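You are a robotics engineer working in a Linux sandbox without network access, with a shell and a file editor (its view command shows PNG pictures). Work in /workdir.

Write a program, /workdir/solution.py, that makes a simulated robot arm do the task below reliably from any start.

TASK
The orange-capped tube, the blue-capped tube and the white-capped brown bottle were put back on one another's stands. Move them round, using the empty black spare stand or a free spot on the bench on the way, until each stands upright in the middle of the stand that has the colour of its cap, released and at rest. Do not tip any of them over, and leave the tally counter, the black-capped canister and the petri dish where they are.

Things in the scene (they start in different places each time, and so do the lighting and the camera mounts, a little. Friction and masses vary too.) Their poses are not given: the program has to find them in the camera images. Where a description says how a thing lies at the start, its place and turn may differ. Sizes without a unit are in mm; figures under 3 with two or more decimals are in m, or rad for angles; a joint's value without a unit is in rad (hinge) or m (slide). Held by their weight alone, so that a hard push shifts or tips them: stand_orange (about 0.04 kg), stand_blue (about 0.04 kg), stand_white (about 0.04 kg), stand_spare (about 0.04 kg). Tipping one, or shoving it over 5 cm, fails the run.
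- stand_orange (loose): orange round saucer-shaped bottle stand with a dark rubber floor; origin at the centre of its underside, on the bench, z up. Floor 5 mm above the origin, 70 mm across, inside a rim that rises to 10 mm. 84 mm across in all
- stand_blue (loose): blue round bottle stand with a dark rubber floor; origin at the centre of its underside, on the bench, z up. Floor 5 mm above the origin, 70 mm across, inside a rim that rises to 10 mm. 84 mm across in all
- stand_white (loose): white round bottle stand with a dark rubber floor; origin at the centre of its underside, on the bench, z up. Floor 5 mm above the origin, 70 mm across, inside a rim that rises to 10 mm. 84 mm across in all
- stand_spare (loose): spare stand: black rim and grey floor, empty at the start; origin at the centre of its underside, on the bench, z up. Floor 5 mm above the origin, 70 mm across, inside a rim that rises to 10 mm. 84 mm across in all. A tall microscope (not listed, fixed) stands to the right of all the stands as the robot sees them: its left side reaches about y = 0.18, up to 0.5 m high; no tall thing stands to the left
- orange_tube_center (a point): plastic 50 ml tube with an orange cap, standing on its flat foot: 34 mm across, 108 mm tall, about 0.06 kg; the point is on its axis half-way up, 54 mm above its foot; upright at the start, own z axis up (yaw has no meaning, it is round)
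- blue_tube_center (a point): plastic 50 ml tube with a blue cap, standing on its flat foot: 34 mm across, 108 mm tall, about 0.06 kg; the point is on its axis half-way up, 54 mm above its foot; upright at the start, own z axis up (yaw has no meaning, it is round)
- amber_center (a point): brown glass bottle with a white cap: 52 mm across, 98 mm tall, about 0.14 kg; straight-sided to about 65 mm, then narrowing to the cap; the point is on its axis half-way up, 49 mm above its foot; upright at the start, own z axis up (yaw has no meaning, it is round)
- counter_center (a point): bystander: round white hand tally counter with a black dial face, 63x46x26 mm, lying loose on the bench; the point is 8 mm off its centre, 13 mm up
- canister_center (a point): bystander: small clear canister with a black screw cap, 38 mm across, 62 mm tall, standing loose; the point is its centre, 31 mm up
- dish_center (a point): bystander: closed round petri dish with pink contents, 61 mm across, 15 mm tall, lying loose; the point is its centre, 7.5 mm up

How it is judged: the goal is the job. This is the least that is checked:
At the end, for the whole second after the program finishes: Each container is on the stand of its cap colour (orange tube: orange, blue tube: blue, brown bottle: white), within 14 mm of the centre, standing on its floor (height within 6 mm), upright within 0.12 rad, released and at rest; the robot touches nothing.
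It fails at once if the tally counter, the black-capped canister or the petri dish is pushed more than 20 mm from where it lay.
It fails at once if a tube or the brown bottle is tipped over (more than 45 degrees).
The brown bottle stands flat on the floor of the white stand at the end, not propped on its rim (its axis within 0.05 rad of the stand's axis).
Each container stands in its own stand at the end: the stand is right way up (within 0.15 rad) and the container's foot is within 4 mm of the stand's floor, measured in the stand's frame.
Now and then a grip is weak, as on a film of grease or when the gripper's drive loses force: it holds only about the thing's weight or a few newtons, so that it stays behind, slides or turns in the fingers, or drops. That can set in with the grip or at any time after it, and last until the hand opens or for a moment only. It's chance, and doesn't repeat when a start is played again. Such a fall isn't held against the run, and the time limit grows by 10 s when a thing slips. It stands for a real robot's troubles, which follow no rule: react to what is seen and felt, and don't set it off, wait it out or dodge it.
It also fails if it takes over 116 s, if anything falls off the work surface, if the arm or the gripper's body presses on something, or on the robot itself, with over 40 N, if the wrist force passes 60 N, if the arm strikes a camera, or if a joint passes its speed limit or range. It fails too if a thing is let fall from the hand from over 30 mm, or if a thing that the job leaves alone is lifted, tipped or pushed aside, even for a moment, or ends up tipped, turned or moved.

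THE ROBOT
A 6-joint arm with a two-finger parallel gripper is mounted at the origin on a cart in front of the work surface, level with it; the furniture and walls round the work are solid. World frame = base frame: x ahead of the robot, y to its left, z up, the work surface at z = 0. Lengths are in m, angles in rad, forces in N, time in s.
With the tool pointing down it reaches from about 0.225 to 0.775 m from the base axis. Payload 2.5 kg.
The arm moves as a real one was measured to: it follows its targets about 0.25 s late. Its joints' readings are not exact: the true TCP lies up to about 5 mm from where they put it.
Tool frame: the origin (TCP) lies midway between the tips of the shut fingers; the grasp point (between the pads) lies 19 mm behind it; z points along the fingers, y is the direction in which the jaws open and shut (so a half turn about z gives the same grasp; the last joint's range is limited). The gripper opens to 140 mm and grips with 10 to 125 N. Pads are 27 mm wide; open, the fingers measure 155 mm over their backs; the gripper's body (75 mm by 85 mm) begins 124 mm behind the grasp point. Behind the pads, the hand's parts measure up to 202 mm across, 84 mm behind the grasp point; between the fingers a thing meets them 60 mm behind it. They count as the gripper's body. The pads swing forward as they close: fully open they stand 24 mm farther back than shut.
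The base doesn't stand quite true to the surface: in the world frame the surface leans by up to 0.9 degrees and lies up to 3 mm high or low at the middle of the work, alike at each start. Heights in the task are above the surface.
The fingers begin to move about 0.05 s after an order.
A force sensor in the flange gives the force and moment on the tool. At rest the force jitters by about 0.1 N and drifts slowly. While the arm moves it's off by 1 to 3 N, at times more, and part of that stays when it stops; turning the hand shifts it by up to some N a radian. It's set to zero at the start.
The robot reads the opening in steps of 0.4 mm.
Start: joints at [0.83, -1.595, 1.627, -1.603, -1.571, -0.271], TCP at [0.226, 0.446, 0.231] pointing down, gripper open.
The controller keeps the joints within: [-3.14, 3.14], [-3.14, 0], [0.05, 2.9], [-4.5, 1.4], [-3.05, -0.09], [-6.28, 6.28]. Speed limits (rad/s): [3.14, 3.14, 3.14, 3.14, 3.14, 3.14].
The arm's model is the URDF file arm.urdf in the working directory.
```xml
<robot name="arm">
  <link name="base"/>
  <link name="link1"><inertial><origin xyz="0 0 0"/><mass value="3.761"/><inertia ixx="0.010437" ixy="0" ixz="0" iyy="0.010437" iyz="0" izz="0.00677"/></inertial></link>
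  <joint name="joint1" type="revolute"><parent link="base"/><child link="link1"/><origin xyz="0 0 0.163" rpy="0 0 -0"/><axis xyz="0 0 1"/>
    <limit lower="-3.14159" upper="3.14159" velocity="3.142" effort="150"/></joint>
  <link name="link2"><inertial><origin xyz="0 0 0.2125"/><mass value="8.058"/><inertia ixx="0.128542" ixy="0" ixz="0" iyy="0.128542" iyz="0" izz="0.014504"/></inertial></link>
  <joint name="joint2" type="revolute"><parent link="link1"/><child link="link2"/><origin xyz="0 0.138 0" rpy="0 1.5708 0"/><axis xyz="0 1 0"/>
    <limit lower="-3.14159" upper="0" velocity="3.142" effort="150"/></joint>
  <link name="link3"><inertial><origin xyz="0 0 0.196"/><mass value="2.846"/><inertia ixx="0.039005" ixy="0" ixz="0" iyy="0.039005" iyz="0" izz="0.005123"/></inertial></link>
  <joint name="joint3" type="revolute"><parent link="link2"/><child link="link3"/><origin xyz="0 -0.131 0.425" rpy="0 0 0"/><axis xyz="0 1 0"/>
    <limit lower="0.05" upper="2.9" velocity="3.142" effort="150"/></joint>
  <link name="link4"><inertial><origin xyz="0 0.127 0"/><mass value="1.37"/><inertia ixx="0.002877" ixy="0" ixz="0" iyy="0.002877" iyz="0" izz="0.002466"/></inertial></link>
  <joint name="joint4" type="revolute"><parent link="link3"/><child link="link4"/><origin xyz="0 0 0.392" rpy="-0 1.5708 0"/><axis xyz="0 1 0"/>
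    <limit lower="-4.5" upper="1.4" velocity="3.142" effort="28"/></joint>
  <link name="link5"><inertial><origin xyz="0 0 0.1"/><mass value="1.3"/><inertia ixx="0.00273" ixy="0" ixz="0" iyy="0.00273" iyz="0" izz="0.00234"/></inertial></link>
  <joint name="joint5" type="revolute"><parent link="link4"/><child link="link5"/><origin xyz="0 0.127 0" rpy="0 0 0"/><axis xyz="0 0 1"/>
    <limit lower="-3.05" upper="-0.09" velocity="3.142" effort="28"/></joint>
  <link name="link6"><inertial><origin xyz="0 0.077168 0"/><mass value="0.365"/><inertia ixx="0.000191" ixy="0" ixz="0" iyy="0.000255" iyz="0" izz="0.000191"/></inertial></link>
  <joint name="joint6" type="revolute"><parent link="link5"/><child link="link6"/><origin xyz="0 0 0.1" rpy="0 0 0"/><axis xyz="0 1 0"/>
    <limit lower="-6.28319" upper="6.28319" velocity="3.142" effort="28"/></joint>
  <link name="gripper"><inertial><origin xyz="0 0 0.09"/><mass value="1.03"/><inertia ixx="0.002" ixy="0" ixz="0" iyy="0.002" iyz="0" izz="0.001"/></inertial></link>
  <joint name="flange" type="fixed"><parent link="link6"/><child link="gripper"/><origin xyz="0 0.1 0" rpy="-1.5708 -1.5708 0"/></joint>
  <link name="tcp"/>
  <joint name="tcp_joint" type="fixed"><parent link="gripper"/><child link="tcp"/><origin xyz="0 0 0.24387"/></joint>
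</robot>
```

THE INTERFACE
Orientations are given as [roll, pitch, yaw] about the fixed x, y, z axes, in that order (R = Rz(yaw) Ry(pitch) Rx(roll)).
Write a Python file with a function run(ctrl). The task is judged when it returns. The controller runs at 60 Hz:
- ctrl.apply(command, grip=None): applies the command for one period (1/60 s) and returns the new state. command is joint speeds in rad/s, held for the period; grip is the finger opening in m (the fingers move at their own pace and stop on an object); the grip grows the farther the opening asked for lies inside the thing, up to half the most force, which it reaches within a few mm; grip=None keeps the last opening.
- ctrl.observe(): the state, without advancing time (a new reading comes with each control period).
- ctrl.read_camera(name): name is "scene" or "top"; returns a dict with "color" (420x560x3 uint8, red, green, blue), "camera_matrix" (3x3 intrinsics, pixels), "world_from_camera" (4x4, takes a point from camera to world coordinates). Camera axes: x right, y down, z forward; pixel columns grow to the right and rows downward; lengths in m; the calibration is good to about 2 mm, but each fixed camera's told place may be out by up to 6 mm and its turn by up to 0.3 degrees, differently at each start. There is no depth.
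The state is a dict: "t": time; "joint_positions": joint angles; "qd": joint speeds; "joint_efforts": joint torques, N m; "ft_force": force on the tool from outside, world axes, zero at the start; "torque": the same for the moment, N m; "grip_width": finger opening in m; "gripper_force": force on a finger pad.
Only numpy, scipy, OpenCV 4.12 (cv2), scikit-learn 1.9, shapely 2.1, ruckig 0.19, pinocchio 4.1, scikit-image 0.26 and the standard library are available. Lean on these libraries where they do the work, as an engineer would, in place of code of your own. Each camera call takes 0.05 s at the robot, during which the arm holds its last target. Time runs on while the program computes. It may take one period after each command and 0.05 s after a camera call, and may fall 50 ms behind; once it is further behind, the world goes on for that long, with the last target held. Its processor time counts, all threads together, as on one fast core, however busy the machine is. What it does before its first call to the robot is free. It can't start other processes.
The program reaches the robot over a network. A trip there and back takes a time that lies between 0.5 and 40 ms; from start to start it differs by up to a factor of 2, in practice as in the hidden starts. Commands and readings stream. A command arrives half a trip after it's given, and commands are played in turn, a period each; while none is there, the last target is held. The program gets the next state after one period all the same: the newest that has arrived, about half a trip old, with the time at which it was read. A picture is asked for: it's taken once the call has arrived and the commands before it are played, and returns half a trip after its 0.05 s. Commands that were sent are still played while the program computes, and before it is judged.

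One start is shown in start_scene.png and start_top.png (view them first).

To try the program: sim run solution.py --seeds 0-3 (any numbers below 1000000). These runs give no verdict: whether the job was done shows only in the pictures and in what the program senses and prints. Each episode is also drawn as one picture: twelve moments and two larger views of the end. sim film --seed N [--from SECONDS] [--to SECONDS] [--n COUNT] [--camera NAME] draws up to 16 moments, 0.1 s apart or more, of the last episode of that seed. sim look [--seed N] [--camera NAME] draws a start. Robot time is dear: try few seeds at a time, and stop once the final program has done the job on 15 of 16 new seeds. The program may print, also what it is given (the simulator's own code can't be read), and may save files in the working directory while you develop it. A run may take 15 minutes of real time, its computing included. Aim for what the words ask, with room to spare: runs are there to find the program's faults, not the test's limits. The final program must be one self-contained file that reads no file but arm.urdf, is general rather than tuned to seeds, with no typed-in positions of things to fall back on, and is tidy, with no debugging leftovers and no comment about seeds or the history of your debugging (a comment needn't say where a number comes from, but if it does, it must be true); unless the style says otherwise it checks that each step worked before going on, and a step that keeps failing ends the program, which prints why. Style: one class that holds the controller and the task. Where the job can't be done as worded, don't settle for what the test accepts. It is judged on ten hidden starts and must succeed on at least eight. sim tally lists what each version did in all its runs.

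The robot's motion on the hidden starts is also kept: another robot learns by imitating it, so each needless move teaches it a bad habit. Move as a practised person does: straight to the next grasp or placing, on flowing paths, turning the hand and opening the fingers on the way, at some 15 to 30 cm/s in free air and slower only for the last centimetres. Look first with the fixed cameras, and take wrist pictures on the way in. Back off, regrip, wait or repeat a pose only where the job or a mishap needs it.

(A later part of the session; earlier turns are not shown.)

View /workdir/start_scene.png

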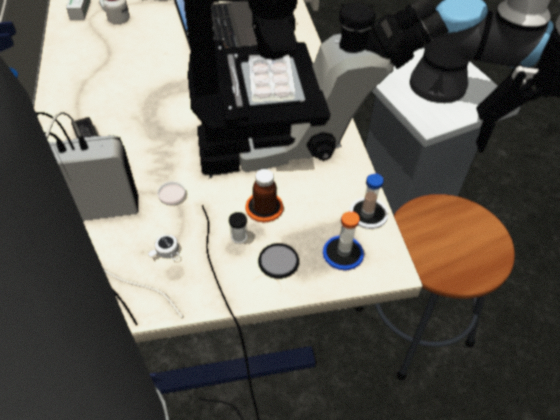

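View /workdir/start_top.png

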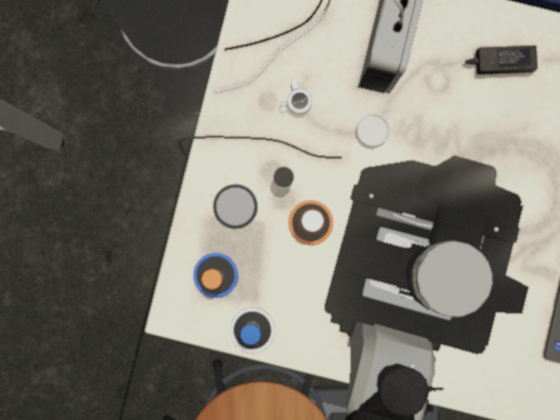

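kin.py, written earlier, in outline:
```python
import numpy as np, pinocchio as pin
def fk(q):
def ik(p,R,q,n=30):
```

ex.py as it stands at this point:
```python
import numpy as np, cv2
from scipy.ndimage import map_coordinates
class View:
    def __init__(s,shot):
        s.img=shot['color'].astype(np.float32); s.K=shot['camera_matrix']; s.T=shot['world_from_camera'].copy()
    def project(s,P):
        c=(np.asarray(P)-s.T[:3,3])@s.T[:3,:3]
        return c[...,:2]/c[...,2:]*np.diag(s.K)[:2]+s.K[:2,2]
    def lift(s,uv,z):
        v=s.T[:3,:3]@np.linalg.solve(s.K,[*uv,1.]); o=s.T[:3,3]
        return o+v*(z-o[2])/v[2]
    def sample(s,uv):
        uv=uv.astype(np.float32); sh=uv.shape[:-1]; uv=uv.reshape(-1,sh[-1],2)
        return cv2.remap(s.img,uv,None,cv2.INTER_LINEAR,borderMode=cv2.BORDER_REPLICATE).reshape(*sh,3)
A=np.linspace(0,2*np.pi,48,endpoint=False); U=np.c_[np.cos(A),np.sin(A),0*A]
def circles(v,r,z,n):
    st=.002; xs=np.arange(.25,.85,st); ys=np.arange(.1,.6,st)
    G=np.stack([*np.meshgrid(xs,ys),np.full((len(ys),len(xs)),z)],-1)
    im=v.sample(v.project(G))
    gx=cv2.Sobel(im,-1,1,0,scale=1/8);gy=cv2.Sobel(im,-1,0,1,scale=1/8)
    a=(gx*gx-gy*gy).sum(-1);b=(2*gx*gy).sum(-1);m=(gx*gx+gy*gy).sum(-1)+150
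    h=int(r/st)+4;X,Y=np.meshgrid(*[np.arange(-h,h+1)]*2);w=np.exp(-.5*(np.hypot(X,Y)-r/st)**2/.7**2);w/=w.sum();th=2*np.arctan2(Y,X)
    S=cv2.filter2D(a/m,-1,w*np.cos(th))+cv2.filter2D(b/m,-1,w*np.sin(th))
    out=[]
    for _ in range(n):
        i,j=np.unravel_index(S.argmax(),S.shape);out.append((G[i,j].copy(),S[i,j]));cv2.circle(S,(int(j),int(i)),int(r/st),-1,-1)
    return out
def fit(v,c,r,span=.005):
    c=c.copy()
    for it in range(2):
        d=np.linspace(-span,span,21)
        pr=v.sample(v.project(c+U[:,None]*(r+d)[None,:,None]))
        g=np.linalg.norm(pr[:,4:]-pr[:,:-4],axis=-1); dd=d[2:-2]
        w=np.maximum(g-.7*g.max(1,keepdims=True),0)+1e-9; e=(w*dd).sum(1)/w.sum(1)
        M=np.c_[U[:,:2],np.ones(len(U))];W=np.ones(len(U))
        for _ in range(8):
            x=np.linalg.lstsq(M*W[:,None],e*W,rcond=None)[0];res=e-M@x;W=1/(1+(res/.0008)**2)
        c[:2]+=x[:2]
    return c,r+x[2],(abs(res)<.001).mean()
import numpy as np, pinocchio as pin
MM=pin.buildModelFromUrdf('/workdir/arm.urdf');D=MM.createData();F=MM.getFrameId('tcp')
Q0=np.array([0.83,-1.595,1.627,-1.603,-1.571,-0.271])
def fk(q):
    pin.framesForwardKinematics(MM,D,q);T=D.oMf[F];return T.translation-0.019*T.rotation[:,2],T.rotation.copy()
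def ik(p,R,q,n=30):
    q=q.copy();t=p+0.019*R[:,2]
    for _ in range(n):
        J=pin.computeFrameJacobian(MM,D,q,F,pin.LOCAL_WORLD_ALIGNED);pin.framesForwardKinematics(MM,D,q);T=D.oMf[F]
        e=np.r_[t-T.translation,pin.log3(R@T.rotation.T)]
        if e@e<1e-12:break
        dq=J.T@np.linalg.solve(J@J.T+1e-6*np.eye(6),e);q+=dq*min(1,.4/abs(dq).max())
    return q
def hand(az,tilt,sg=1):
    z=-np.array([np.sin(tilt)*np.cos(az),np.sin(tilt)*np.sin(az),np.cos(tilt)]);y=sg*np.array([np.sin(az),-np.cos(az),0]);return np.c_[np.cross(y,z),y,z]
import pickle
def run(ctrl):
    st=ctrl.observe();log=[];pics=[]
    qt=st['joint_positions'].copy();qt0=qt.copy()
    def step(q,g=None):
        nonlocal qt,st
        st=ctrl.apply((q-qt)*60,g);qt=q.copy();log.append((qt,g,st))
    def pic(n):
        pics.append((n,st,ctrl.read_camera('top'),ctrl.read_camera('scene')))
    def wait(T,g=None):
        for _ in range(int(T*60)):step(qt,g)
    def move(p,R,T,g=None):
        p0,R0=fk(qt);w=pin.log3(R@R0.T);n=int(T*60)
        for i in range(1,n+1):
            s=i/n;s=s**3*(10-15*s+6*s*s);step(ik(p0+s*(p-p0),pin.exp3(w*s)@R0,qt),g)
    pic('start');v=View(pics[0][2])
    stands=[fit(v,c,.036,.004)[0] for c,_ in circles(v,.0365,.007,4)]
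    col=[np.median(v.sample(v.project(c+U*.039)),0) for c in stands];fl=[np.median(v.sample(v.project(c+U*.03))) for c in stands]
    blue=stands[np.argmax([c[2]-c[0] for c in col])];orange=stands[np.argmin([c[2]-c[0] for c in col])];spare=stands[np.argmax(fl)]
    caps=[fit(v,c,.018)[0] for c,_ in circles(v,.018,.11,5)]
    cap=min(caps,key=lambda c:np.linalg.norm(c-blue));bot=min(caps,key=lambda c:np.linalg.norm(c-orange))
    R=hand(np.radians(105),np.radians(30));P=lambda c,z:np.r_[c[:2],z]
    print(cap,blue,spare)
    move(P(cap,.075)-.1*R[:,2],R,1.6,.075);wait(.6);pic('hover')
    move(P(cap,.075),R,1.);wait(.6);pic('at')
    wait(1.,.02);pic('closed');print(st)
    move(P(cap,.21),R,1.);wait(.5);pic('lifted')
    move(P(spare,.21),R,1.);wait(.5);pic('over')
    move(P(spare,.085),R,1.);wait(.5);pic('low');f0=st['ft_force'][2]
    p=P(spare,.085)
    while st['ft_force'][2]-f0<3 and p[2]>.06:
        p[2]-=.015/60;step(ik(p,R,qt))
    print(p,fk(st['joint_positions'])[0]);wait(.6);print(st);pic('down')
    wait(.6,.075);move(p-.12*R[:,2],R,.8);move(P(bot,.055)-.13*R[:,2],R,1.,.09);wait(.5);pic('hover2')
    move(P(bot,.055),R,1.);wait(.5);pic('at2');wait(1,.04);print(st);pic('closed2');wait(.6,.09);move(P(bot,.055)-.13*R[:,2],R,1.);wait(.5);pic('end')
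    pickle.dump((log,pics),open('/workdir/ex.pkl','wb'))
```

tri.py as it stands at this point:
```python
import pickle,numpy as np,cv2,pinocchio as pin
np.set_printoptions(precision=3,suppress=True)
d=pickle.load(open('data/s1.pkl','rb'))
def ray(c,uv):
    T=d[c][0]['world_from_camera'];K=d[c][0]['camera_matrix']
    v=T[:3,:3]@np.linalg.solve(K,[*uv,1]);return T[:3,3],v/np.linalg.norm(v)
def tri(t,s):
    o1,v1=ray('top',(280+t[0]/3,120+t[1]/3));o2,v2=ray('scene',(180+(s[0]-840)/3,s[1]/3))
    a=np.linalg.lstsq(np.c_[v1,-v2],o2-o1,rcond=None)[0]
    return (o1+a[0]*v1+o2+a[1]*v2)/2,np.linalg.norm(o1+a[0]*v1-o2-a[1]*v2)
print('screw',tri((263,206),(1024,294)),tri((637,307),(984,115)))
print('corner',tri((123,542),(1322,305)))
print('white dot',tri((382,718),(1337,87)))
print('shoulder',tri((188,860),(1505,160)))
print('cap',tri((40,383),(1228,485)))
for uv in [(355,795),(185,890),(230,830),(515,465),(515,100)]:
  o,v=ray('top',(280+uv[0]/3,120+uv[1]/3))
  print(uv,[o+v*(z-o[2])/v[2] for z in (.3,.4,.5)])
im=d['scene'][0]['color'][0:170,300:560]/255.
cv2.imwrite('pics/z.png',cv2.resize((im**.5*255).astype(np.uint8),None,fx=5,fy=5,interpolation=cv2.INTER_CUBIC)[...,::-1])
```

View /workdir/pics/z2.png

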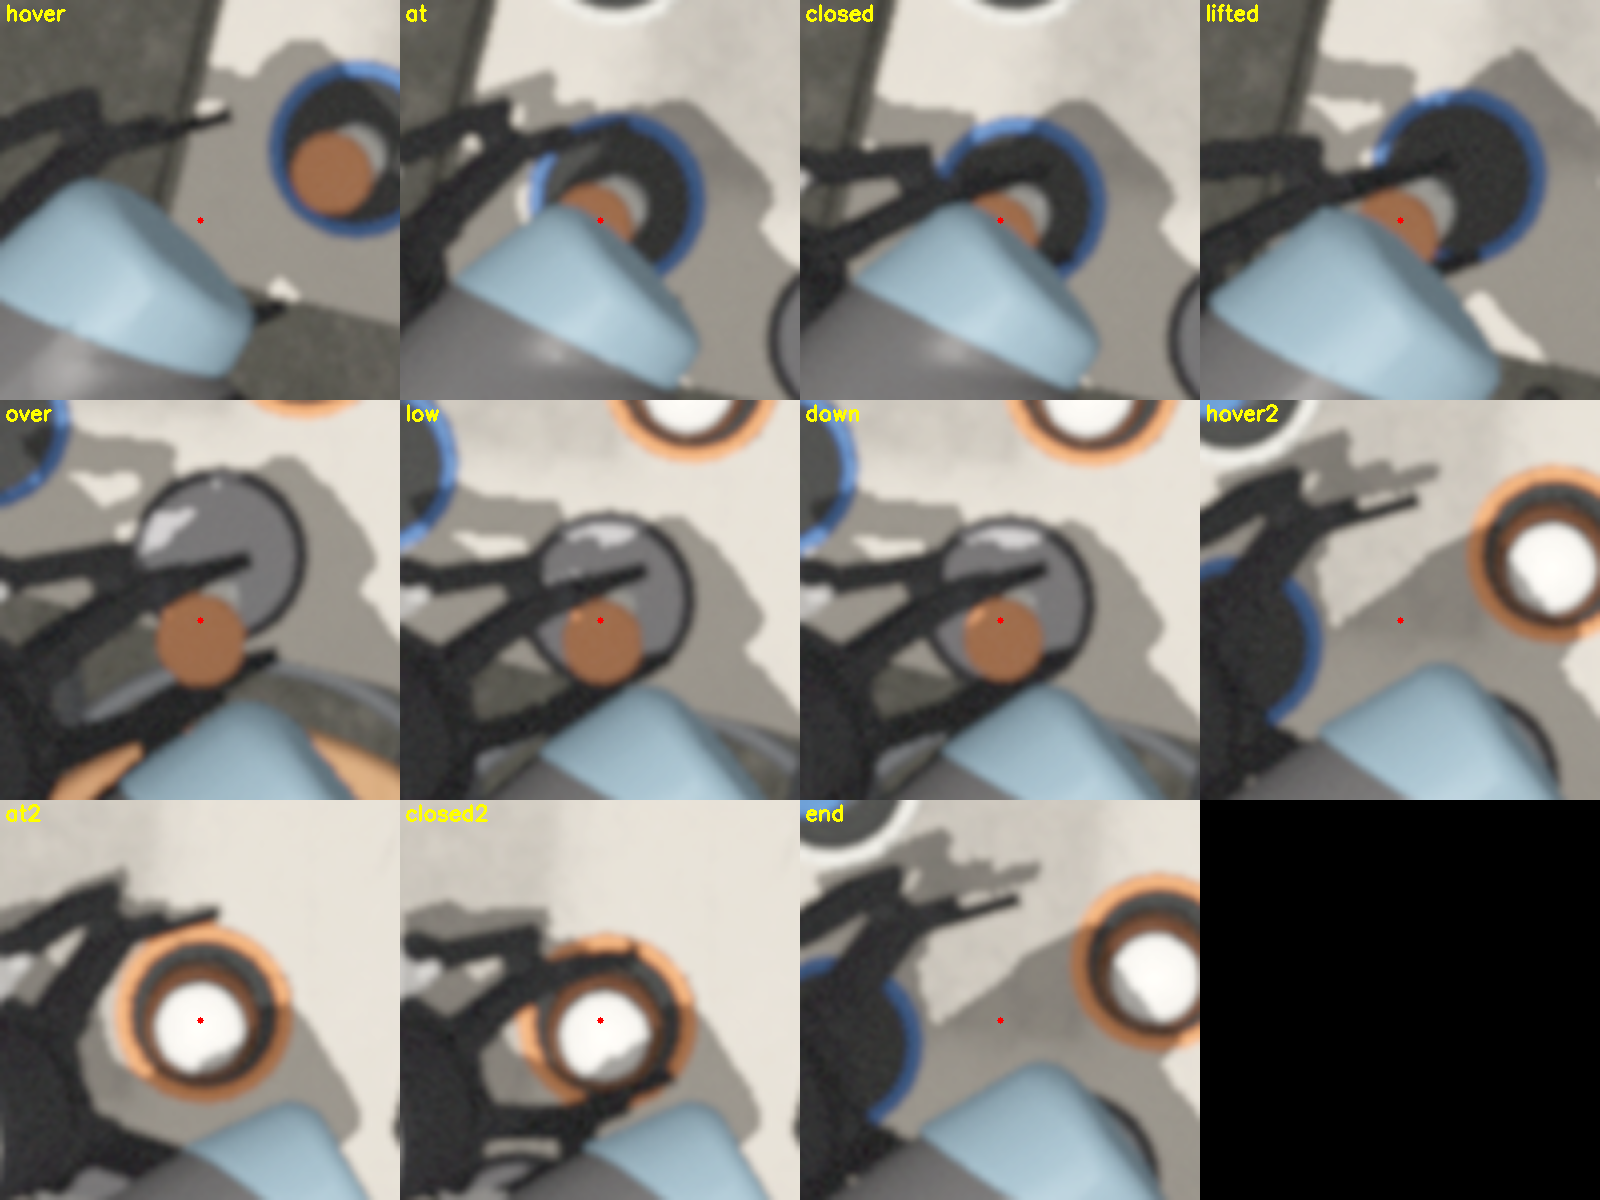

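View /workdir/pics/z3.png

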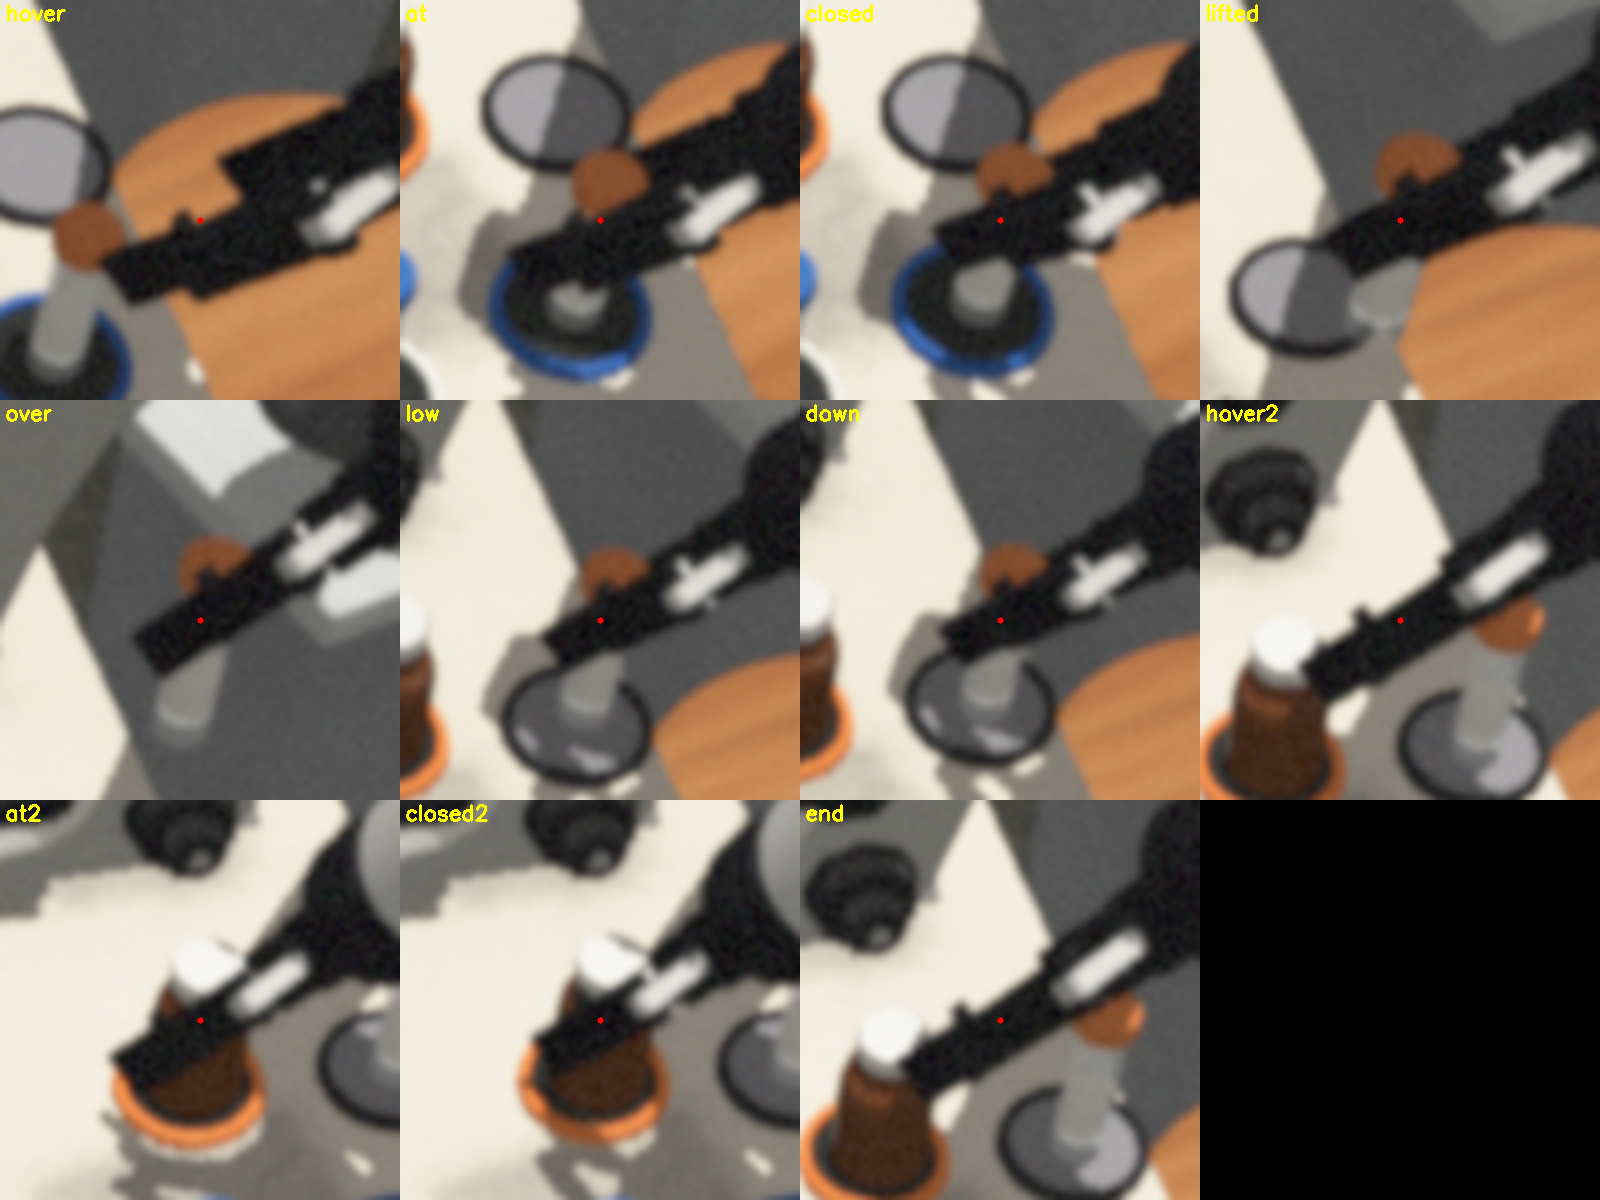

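```bash
cd /workdir; cat > idf.py <<'E'
import pickle,numpy as np
from scipy.optimize import least_squares
from scipy.signal import lfilter
log,pics=pickle.load(open('ex.pkl','rb'))
t=np.array([s['t'] for _,_,s in log]);Q=np.array([q for q,_,_ in log]);A=np.array([s['joint_positions'] for _,_,s in log])
print(np.unique(np.diff(t).round(4),return_counts=True), [p[1]['t'] for p in pics])
m=t<10.5;t=t[m];Q=Q[m];A=A[m];tt=np.arange(0,11,.001)
def sim(x,j):
    u=np.interp(tt-x[0],t,Q[:,j])-Q[0,j]
    for tau in x[1:]:a=np.exp(-.001/abs(tau));u=lfilter([1-a],[1,-a],u)
    return np.interp(t,tt,u)+Q[0,j]
for j in range(6):
  for x0 in ([.1,.13],[.05,.13,.05]):
    r=least_squares(lambda x:sim(x,j)-A[:,j],x0,diff_step=1e-2);print(j,r.x.round(3),r.fun.std().round(5))
for q,g,s in log:
    if 4.25<s['t']<4.45 or 10.9<s['t']<11.1: print(s['t'],s['ft_force'].round(1),s['grip_width'],round(s['gripper_force'],1))
E
python idf.py
```

```text
(array([0.0166, 0.0167, 0.1167, 0.125 ]), array([367, 725,   8,   2])) [0.0, 2.3, 4.0, 5.1083, 6.7083, 8.3083, 9.9083, 11.5917, 14.6, 16.2, 17.3, 19.5]
0 [0.099 0.145] 7e-05
0 [0.047 0.121 0.075] 4e-05
1 [0.1   0.144] 0.0003
1 [0.05  0.124 0.069] 9e-05
2 [0.097 0.147] 0.00045
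2 [0.047 0.126 0.07 ] 7e-05
3 [0.095 0.149] 0.00043
3 [0.042 0.125 0.076] 3e-05
4 [0.096 0.147] 0.00016
4 [0.043 0.125 0.075] 4e-05
5 [0.096 0.147] 0.00022
5 [0.043 0.125 0.075] 1e-05
4.2583 [-1.6  0.5 -1.5] 0.052768 0.0
4.275 [-1.3  0.3 -1.3] 0.0485 0.0
4.2917 [-1.2  0.5 -1.5] 0.044232 0.0
4.3083 [-0.1  0.1 -0.9] 0.040352 0.0
4.325 [ 1.3 -0.3  0.1] 0.036084 0.6
4.3417 [-3.5 -1.  -1.5] 0.032203999999999997 33.5
4.3583 [-1.8  0.2 -2.3] 0.031816 60.8
4.375 [-1.7  0.1 -1.7] 0.031816 60.8
4.3917 [-1.7  0.1 -1.4] 0.031816 60.8
4.4083 [-1.9  0.4 -1.7] 0.031816 60.8
4.425 [-1.9  0.4 -1.5] 0.031816 60.8
4.4417 [-1.8  0.2 -1.7] 0.031816 60.8
10.9083 [-1.2 -0.1 -1.4] 0.031816 60.8
10.925 [-1.6  0.2 -1.5] 0.031816 60.8
10.9417 [-1.2 -0.2 -1.6] 0.031816 60.8
10.9583 [-1.7  0.2 -1.7] 0.031816 60.8
10.975 [-1. -0. -2.] 0.031816 60.8
10.9917 [-1.6  0.3  4.5] 0.031816 61.3
11.0083 [-2.5  0.9  9.1] 0.031816 61.1
11.025 [-4.2  0.6 12.8] 0.031816 61.0
11.0417 [-5.4  0.5 16.4] 0.031816 60.9
11.0583 [-6.7  0.8 20.1] 0.031816 60.9
11.075 [-7.2  0.7 22.3] 0.031816 60.9
11.0917 [-8.1  0.6 25.2] 0.031816 61.0
```

```bash
cd /workdir; python - <<'E'
s=open('ex.py').read()
i=s.index("    move(P(cap,.075)-.1*R[:,2],R,1.6")
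s=s[:i]+'''    def fly(p,T,ks,cam):
        p0,_=fk(qt);n=int(T*60)
        for i in range(1,n+1):
            s=i/n;s=s**3*(10-15*s+6*s*s);step(ik(p0+s*(p-p0),R,qt))
            if i in ks:
                sh=ctrl.read_camera(cam);pics.append(('fly',st,sh,ctrl.observe(),cam))
    move(P(cap,.075)-.1*R[:,2],R,1.6,.075);move(P(cap,.075),R,.9);wait(.3,.05)
    for g in np.arange(.040,.0245,-.001):wait(.17,g);print('%.4f %.4f %.1f'%(g,st['grip_width'],st['gripper_force']))
    pic('closed');wait(.2,.04)
    for dz in (.01,.02,.035):move(P(cap,.075+dz),R,.3);wait(.3);pic('slid%g'%dz)
    move(P(cap,.05),R,.7);wait(.3);wait(.5,.02);print('low grasp',st['grip_width']);pic('low');wait(.3,.05);move(P(cap,.075),R,.5);wait(.4);wait(.4,.02)
    move(P(cap,.22),R,.9);wait(.5);pic('still');fly(P(spare,.22),.8,(30,),'top');wait(.5);pic('still');fly(P(cap,.22),.8,(36,),'top');move(P(cap,.076),R,.9);wait(.6);wait(.3,.075)
    move(P(cap,.17),R,.7);move(P(bot,.17),R,.9,.082);move(P(bot,.058),R,.9);wait(.3,.065)
    for g in np.arange(.056,.0425,-.001):wait(.17,g);print('%.4f %.4f %.1f'%(g,st['grip_width'],st['gripper_force']))
    pic('closed');wait(.2,.058)
    for dz in (.01,.02,.035):move(P(bot,.058+dz),R,.3);wait(.3);pic('slid%g'%dz)
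    pickle.dump((log,pics),open('/workdir/ex2.pkl','wb'))
'''
open('ex2.py','w').write(s)
E
sim run ex2.py --seeds 5
cat > an2.py <<'E'
import pickle,numpy as np,cv2,vis
from kin import *
np.set_printoptions(precision=4,suppress=True,linewidth=200)
log,pics=pickle.load(open('ex2.pkl','rb'))
ims=[]
for p in pics[1:]:
    if p[0]=='fly':continue
    v=vis.View(p[3]);g,_=fk(p[1]['joint_positions']);uv=v.project(g);u,w=np.round(uv).astype(int)
    im=cv2.getRectSubPix(p[3]['color'],(100,100),(float(u),float(w-5)));im=cv2.resize(((im/255)**.7*255).astype(np.uint8),None,fx=4,fy=4,interpolation=cv2.INTER_CUBIC)
    cv2.circle(im,(200,220),3,(255,0,0),-1);cv2.putText(im,p[0],(5,20),0,.7,(255,255,0),2);ims.append(im)
ims.append(0*im)
cv2.imwrite(f'pics/z.png',np.vstack([np.hstack(ims[i:i+4]) for i in (0,4,8)])[...,::-1])
t=np.array([s['t'] for _,_,s in log]);P=np.array([fk(s['joint_positions'])[0] for _,_,s in log])
for p in pics:
    if p[0] in('still','fly'):
        v=vis.View(p[2]);g=fk(p[1]['joint_positions'])[0]
        c=min(vis.circles(v,.0175,.258,8),key=lambda c:np.linalg.norm(c[0][:2]-g[:2]));cc=vis.fit(v,c[0],.0175,.004);print(p[0],p[1]['t'],cc,c[1],cc[0]-g)
        if p[0]=='fly':
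            print(' after',p[3]['t'],t[t>p[1]['t']][0])
            for dt in np.arange(0,.11,.02):print('  ',dt,cc[0][:2]-[np.interp(p[1]['t']+dt,t,P[:,k]) for k in (0,1)])
E
python an2.py
```

View /workdir/pics/z.png

```text
seed 5: ran (25.62 s)
  peaks (forces smoothed over 0.04 s; joint_speed as a share of its limit): {'wrist_N': 9.58, 'joint_speed': 0.24}
  printed:
    [0.44252153 0.41279746 0.11      ] [0.44001077 0.41141424 0.007     ] [0.59500497 0.23005021 0.007     ]
    0.0400 0.0400 0.0
    0.0390 0.0392 0.0
    0.0380 0.0380 0.0
    0.0370 0.0369 0.0
    0.0360 0.0361 0.0
    0.0350 0.0349 0.0
    0.0340 0.0341 0.3
    0.0330 0.0334 5.8
    0.0320 0.0326 17.4
    0.0310 0.0322 30.9
    0.0300 0.0318 45.5
    0.0290 0.0314 60.3
    0.0280 0.0314 60.3
    0.0270 0.0314 60.3
    0.0260 0.0314 60.3
    0.0250 0.0314 60.3
    low grasp 0.029876
    0.0560 0.0559 0.0
    0.0550 0.0551 0.0
    0.0540 0.0539 0.2
    0.0530 0.0532 0.3
    0.0520 0.0520 2.2
    0.0510 0.0516 11.6
    0.0500 0.0508 23.5
    0.0490 0.0504 36.4
    0.0480 0.0497 49.6
    0.0470 0.0493 61.7
    0.0460 0.0493 61.7
    0.0450 0.0493 61.7
    0.0440 0.0493 61.7
    0.0430 0.0493 61.7
seed 5 drawn, picture: /workdir/pics/film_28_5.png
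1 run
still 12.575 (array([0.4475, 0.4062, 0.258 ]), np.float64(0.017075715855899745), np.float64(0.4583333333333333)) 0.53682655 [ 0.005  -0.0067  0.0386]
fly 13.1833 (array([0.4268, 0.334 , 0.258 ]), np.float64(0.0183682146916419), np.float64(0.625)) 0.42353815 [-0.0563 -0.033   0.0382]
 after 13.2333 13.25
   0.0 [-0.0563 -0.033 ]
   0.02 [-0.062  -0.0266]
   0.04 [-0.0676 -0.0202]
   0.06 [-0.0733 -0.0138]
   0.08 [-0.079  -0.0073]
   0.1 [-0.0845 -0.0008]
still 14.0333 (array([0.5923, 0.2279, 0.258 ]), np.float64(0.01886568107189422), np.float64(0.6041666666666666)) 0.72038215 [-0.0021 -0.0029  0.0381]
fly 14.7333 (array([0.5294, 0.3125, 0.258 ]), np.float64(0.016115590411122892), np.float64(0.7291666666666666)) 0.38129866 [-0.0002 -0.0003  0.0384]
 after 14.7833 14.8
   0.0 [-0.0002 -0.0003]
   0.02 [ 0.0056 -0.0074]
   0.04 [ 0.0114 -0.0146]
   0.06 [ 0.0171 -0.0217]
   0.08 [ 0.0227 -0.0286]
   0.1 [ 0.0281 -0.035 ]
```

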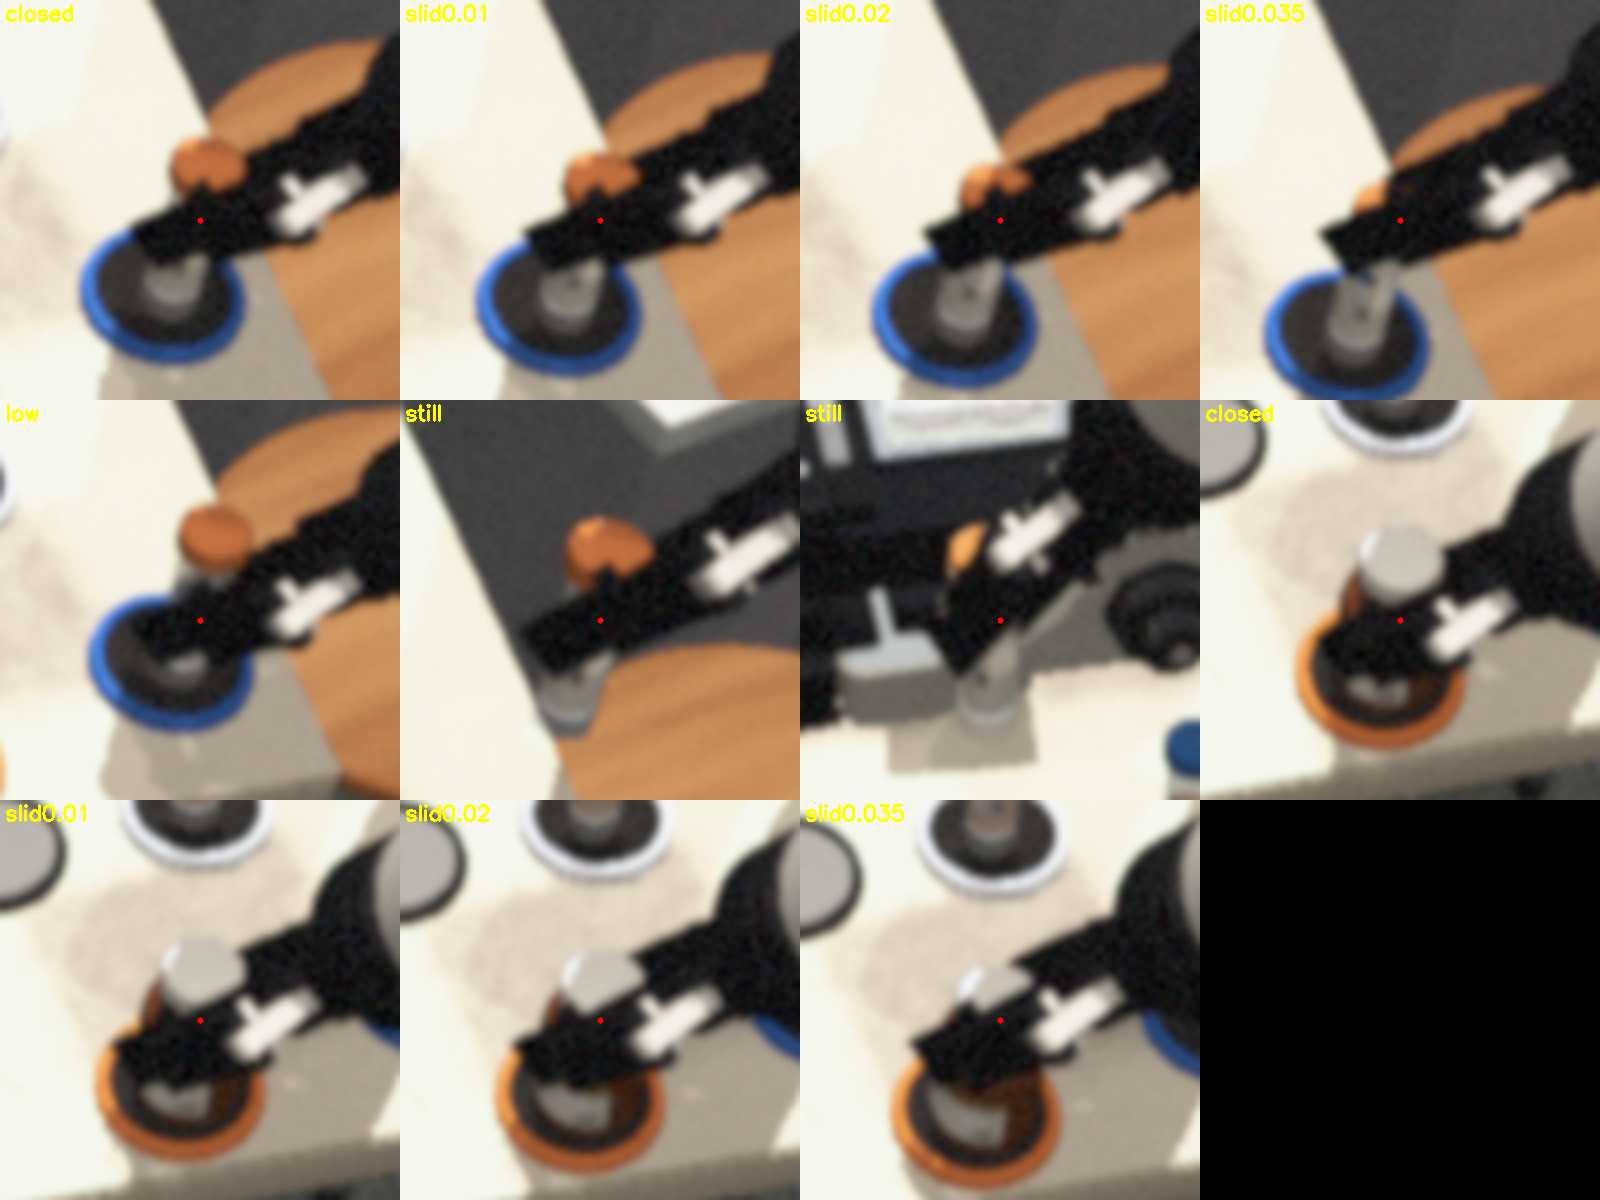

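```bash
cd /workdir; python - <<'E'
s=open('ex.py').read()
i=s.index("    move(P(cap,.075)-.1*R[:,2],R,1.6")
s=s[:i]+'''    move(P(cap,.075)-.1*R[:,2],R,1.6,.075);move(P(cap,.12),R,.6);wait(.3,.05)
    for z in (.135,.12,.09,.075,.069,.063,.057,.051,.045):
        move(P(cap,z),R,.25,.042);wait(.3);wait(.25,.029);print(z,st['grip_width'],st['gripper_force'],st['ft_force']);wait(.1,.042)
'''
open('ex3.py','w').write(s)
E
sim run ex3.py --seeds 5
```

```text
seed 5: ran (12.0 s)
  peaks (forces smoothed over 0.04 s; joint_speed as a share of its limit): {'wrist_N': 13.23, 'joint_speed': 0.23}
  printed:
    [0.44252153 0.41279746 0.11      ] [0.44001077 0.41141424 0.007     ] [0.59500497 0.23005021 0.007     ]
    0.135 0.030264 33.180901803279994 [-2.81650529  0.8126715  -3.15772863]
    0.12 0.030652 46.247846775168 [-3.54736186  1.15648139  6.07727279]
    0.09 0.031428 60.824590685274416 [-4.61956355  2.15717852 11.3520254 ]
    0.075 0.031428 60.14800931789452 [-2.96601657  1.88886236  5.33415873]
    0.069 0.031039999999999998 53.90421635651961 [-2.2284593   1.2600402   1.38102341]
    0.063 0.031039999999999998 49.559576920839845 [-2.75051974  1.70922834  0.86889411]
    0.057 0.030652 43.59489898460282 [-1.86654389  1.41578633  0.84150789]
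    0.051 0.030652 38.5929137461288 [-2.49150828  1.1041297   0.72319878]
    0.045 0.030264 30.21523209031784 [-2.55002933  1.77750417  0.18151846]
seed 5 drawn, picture: /workdir/pics/film_29_5.png
1 run
```

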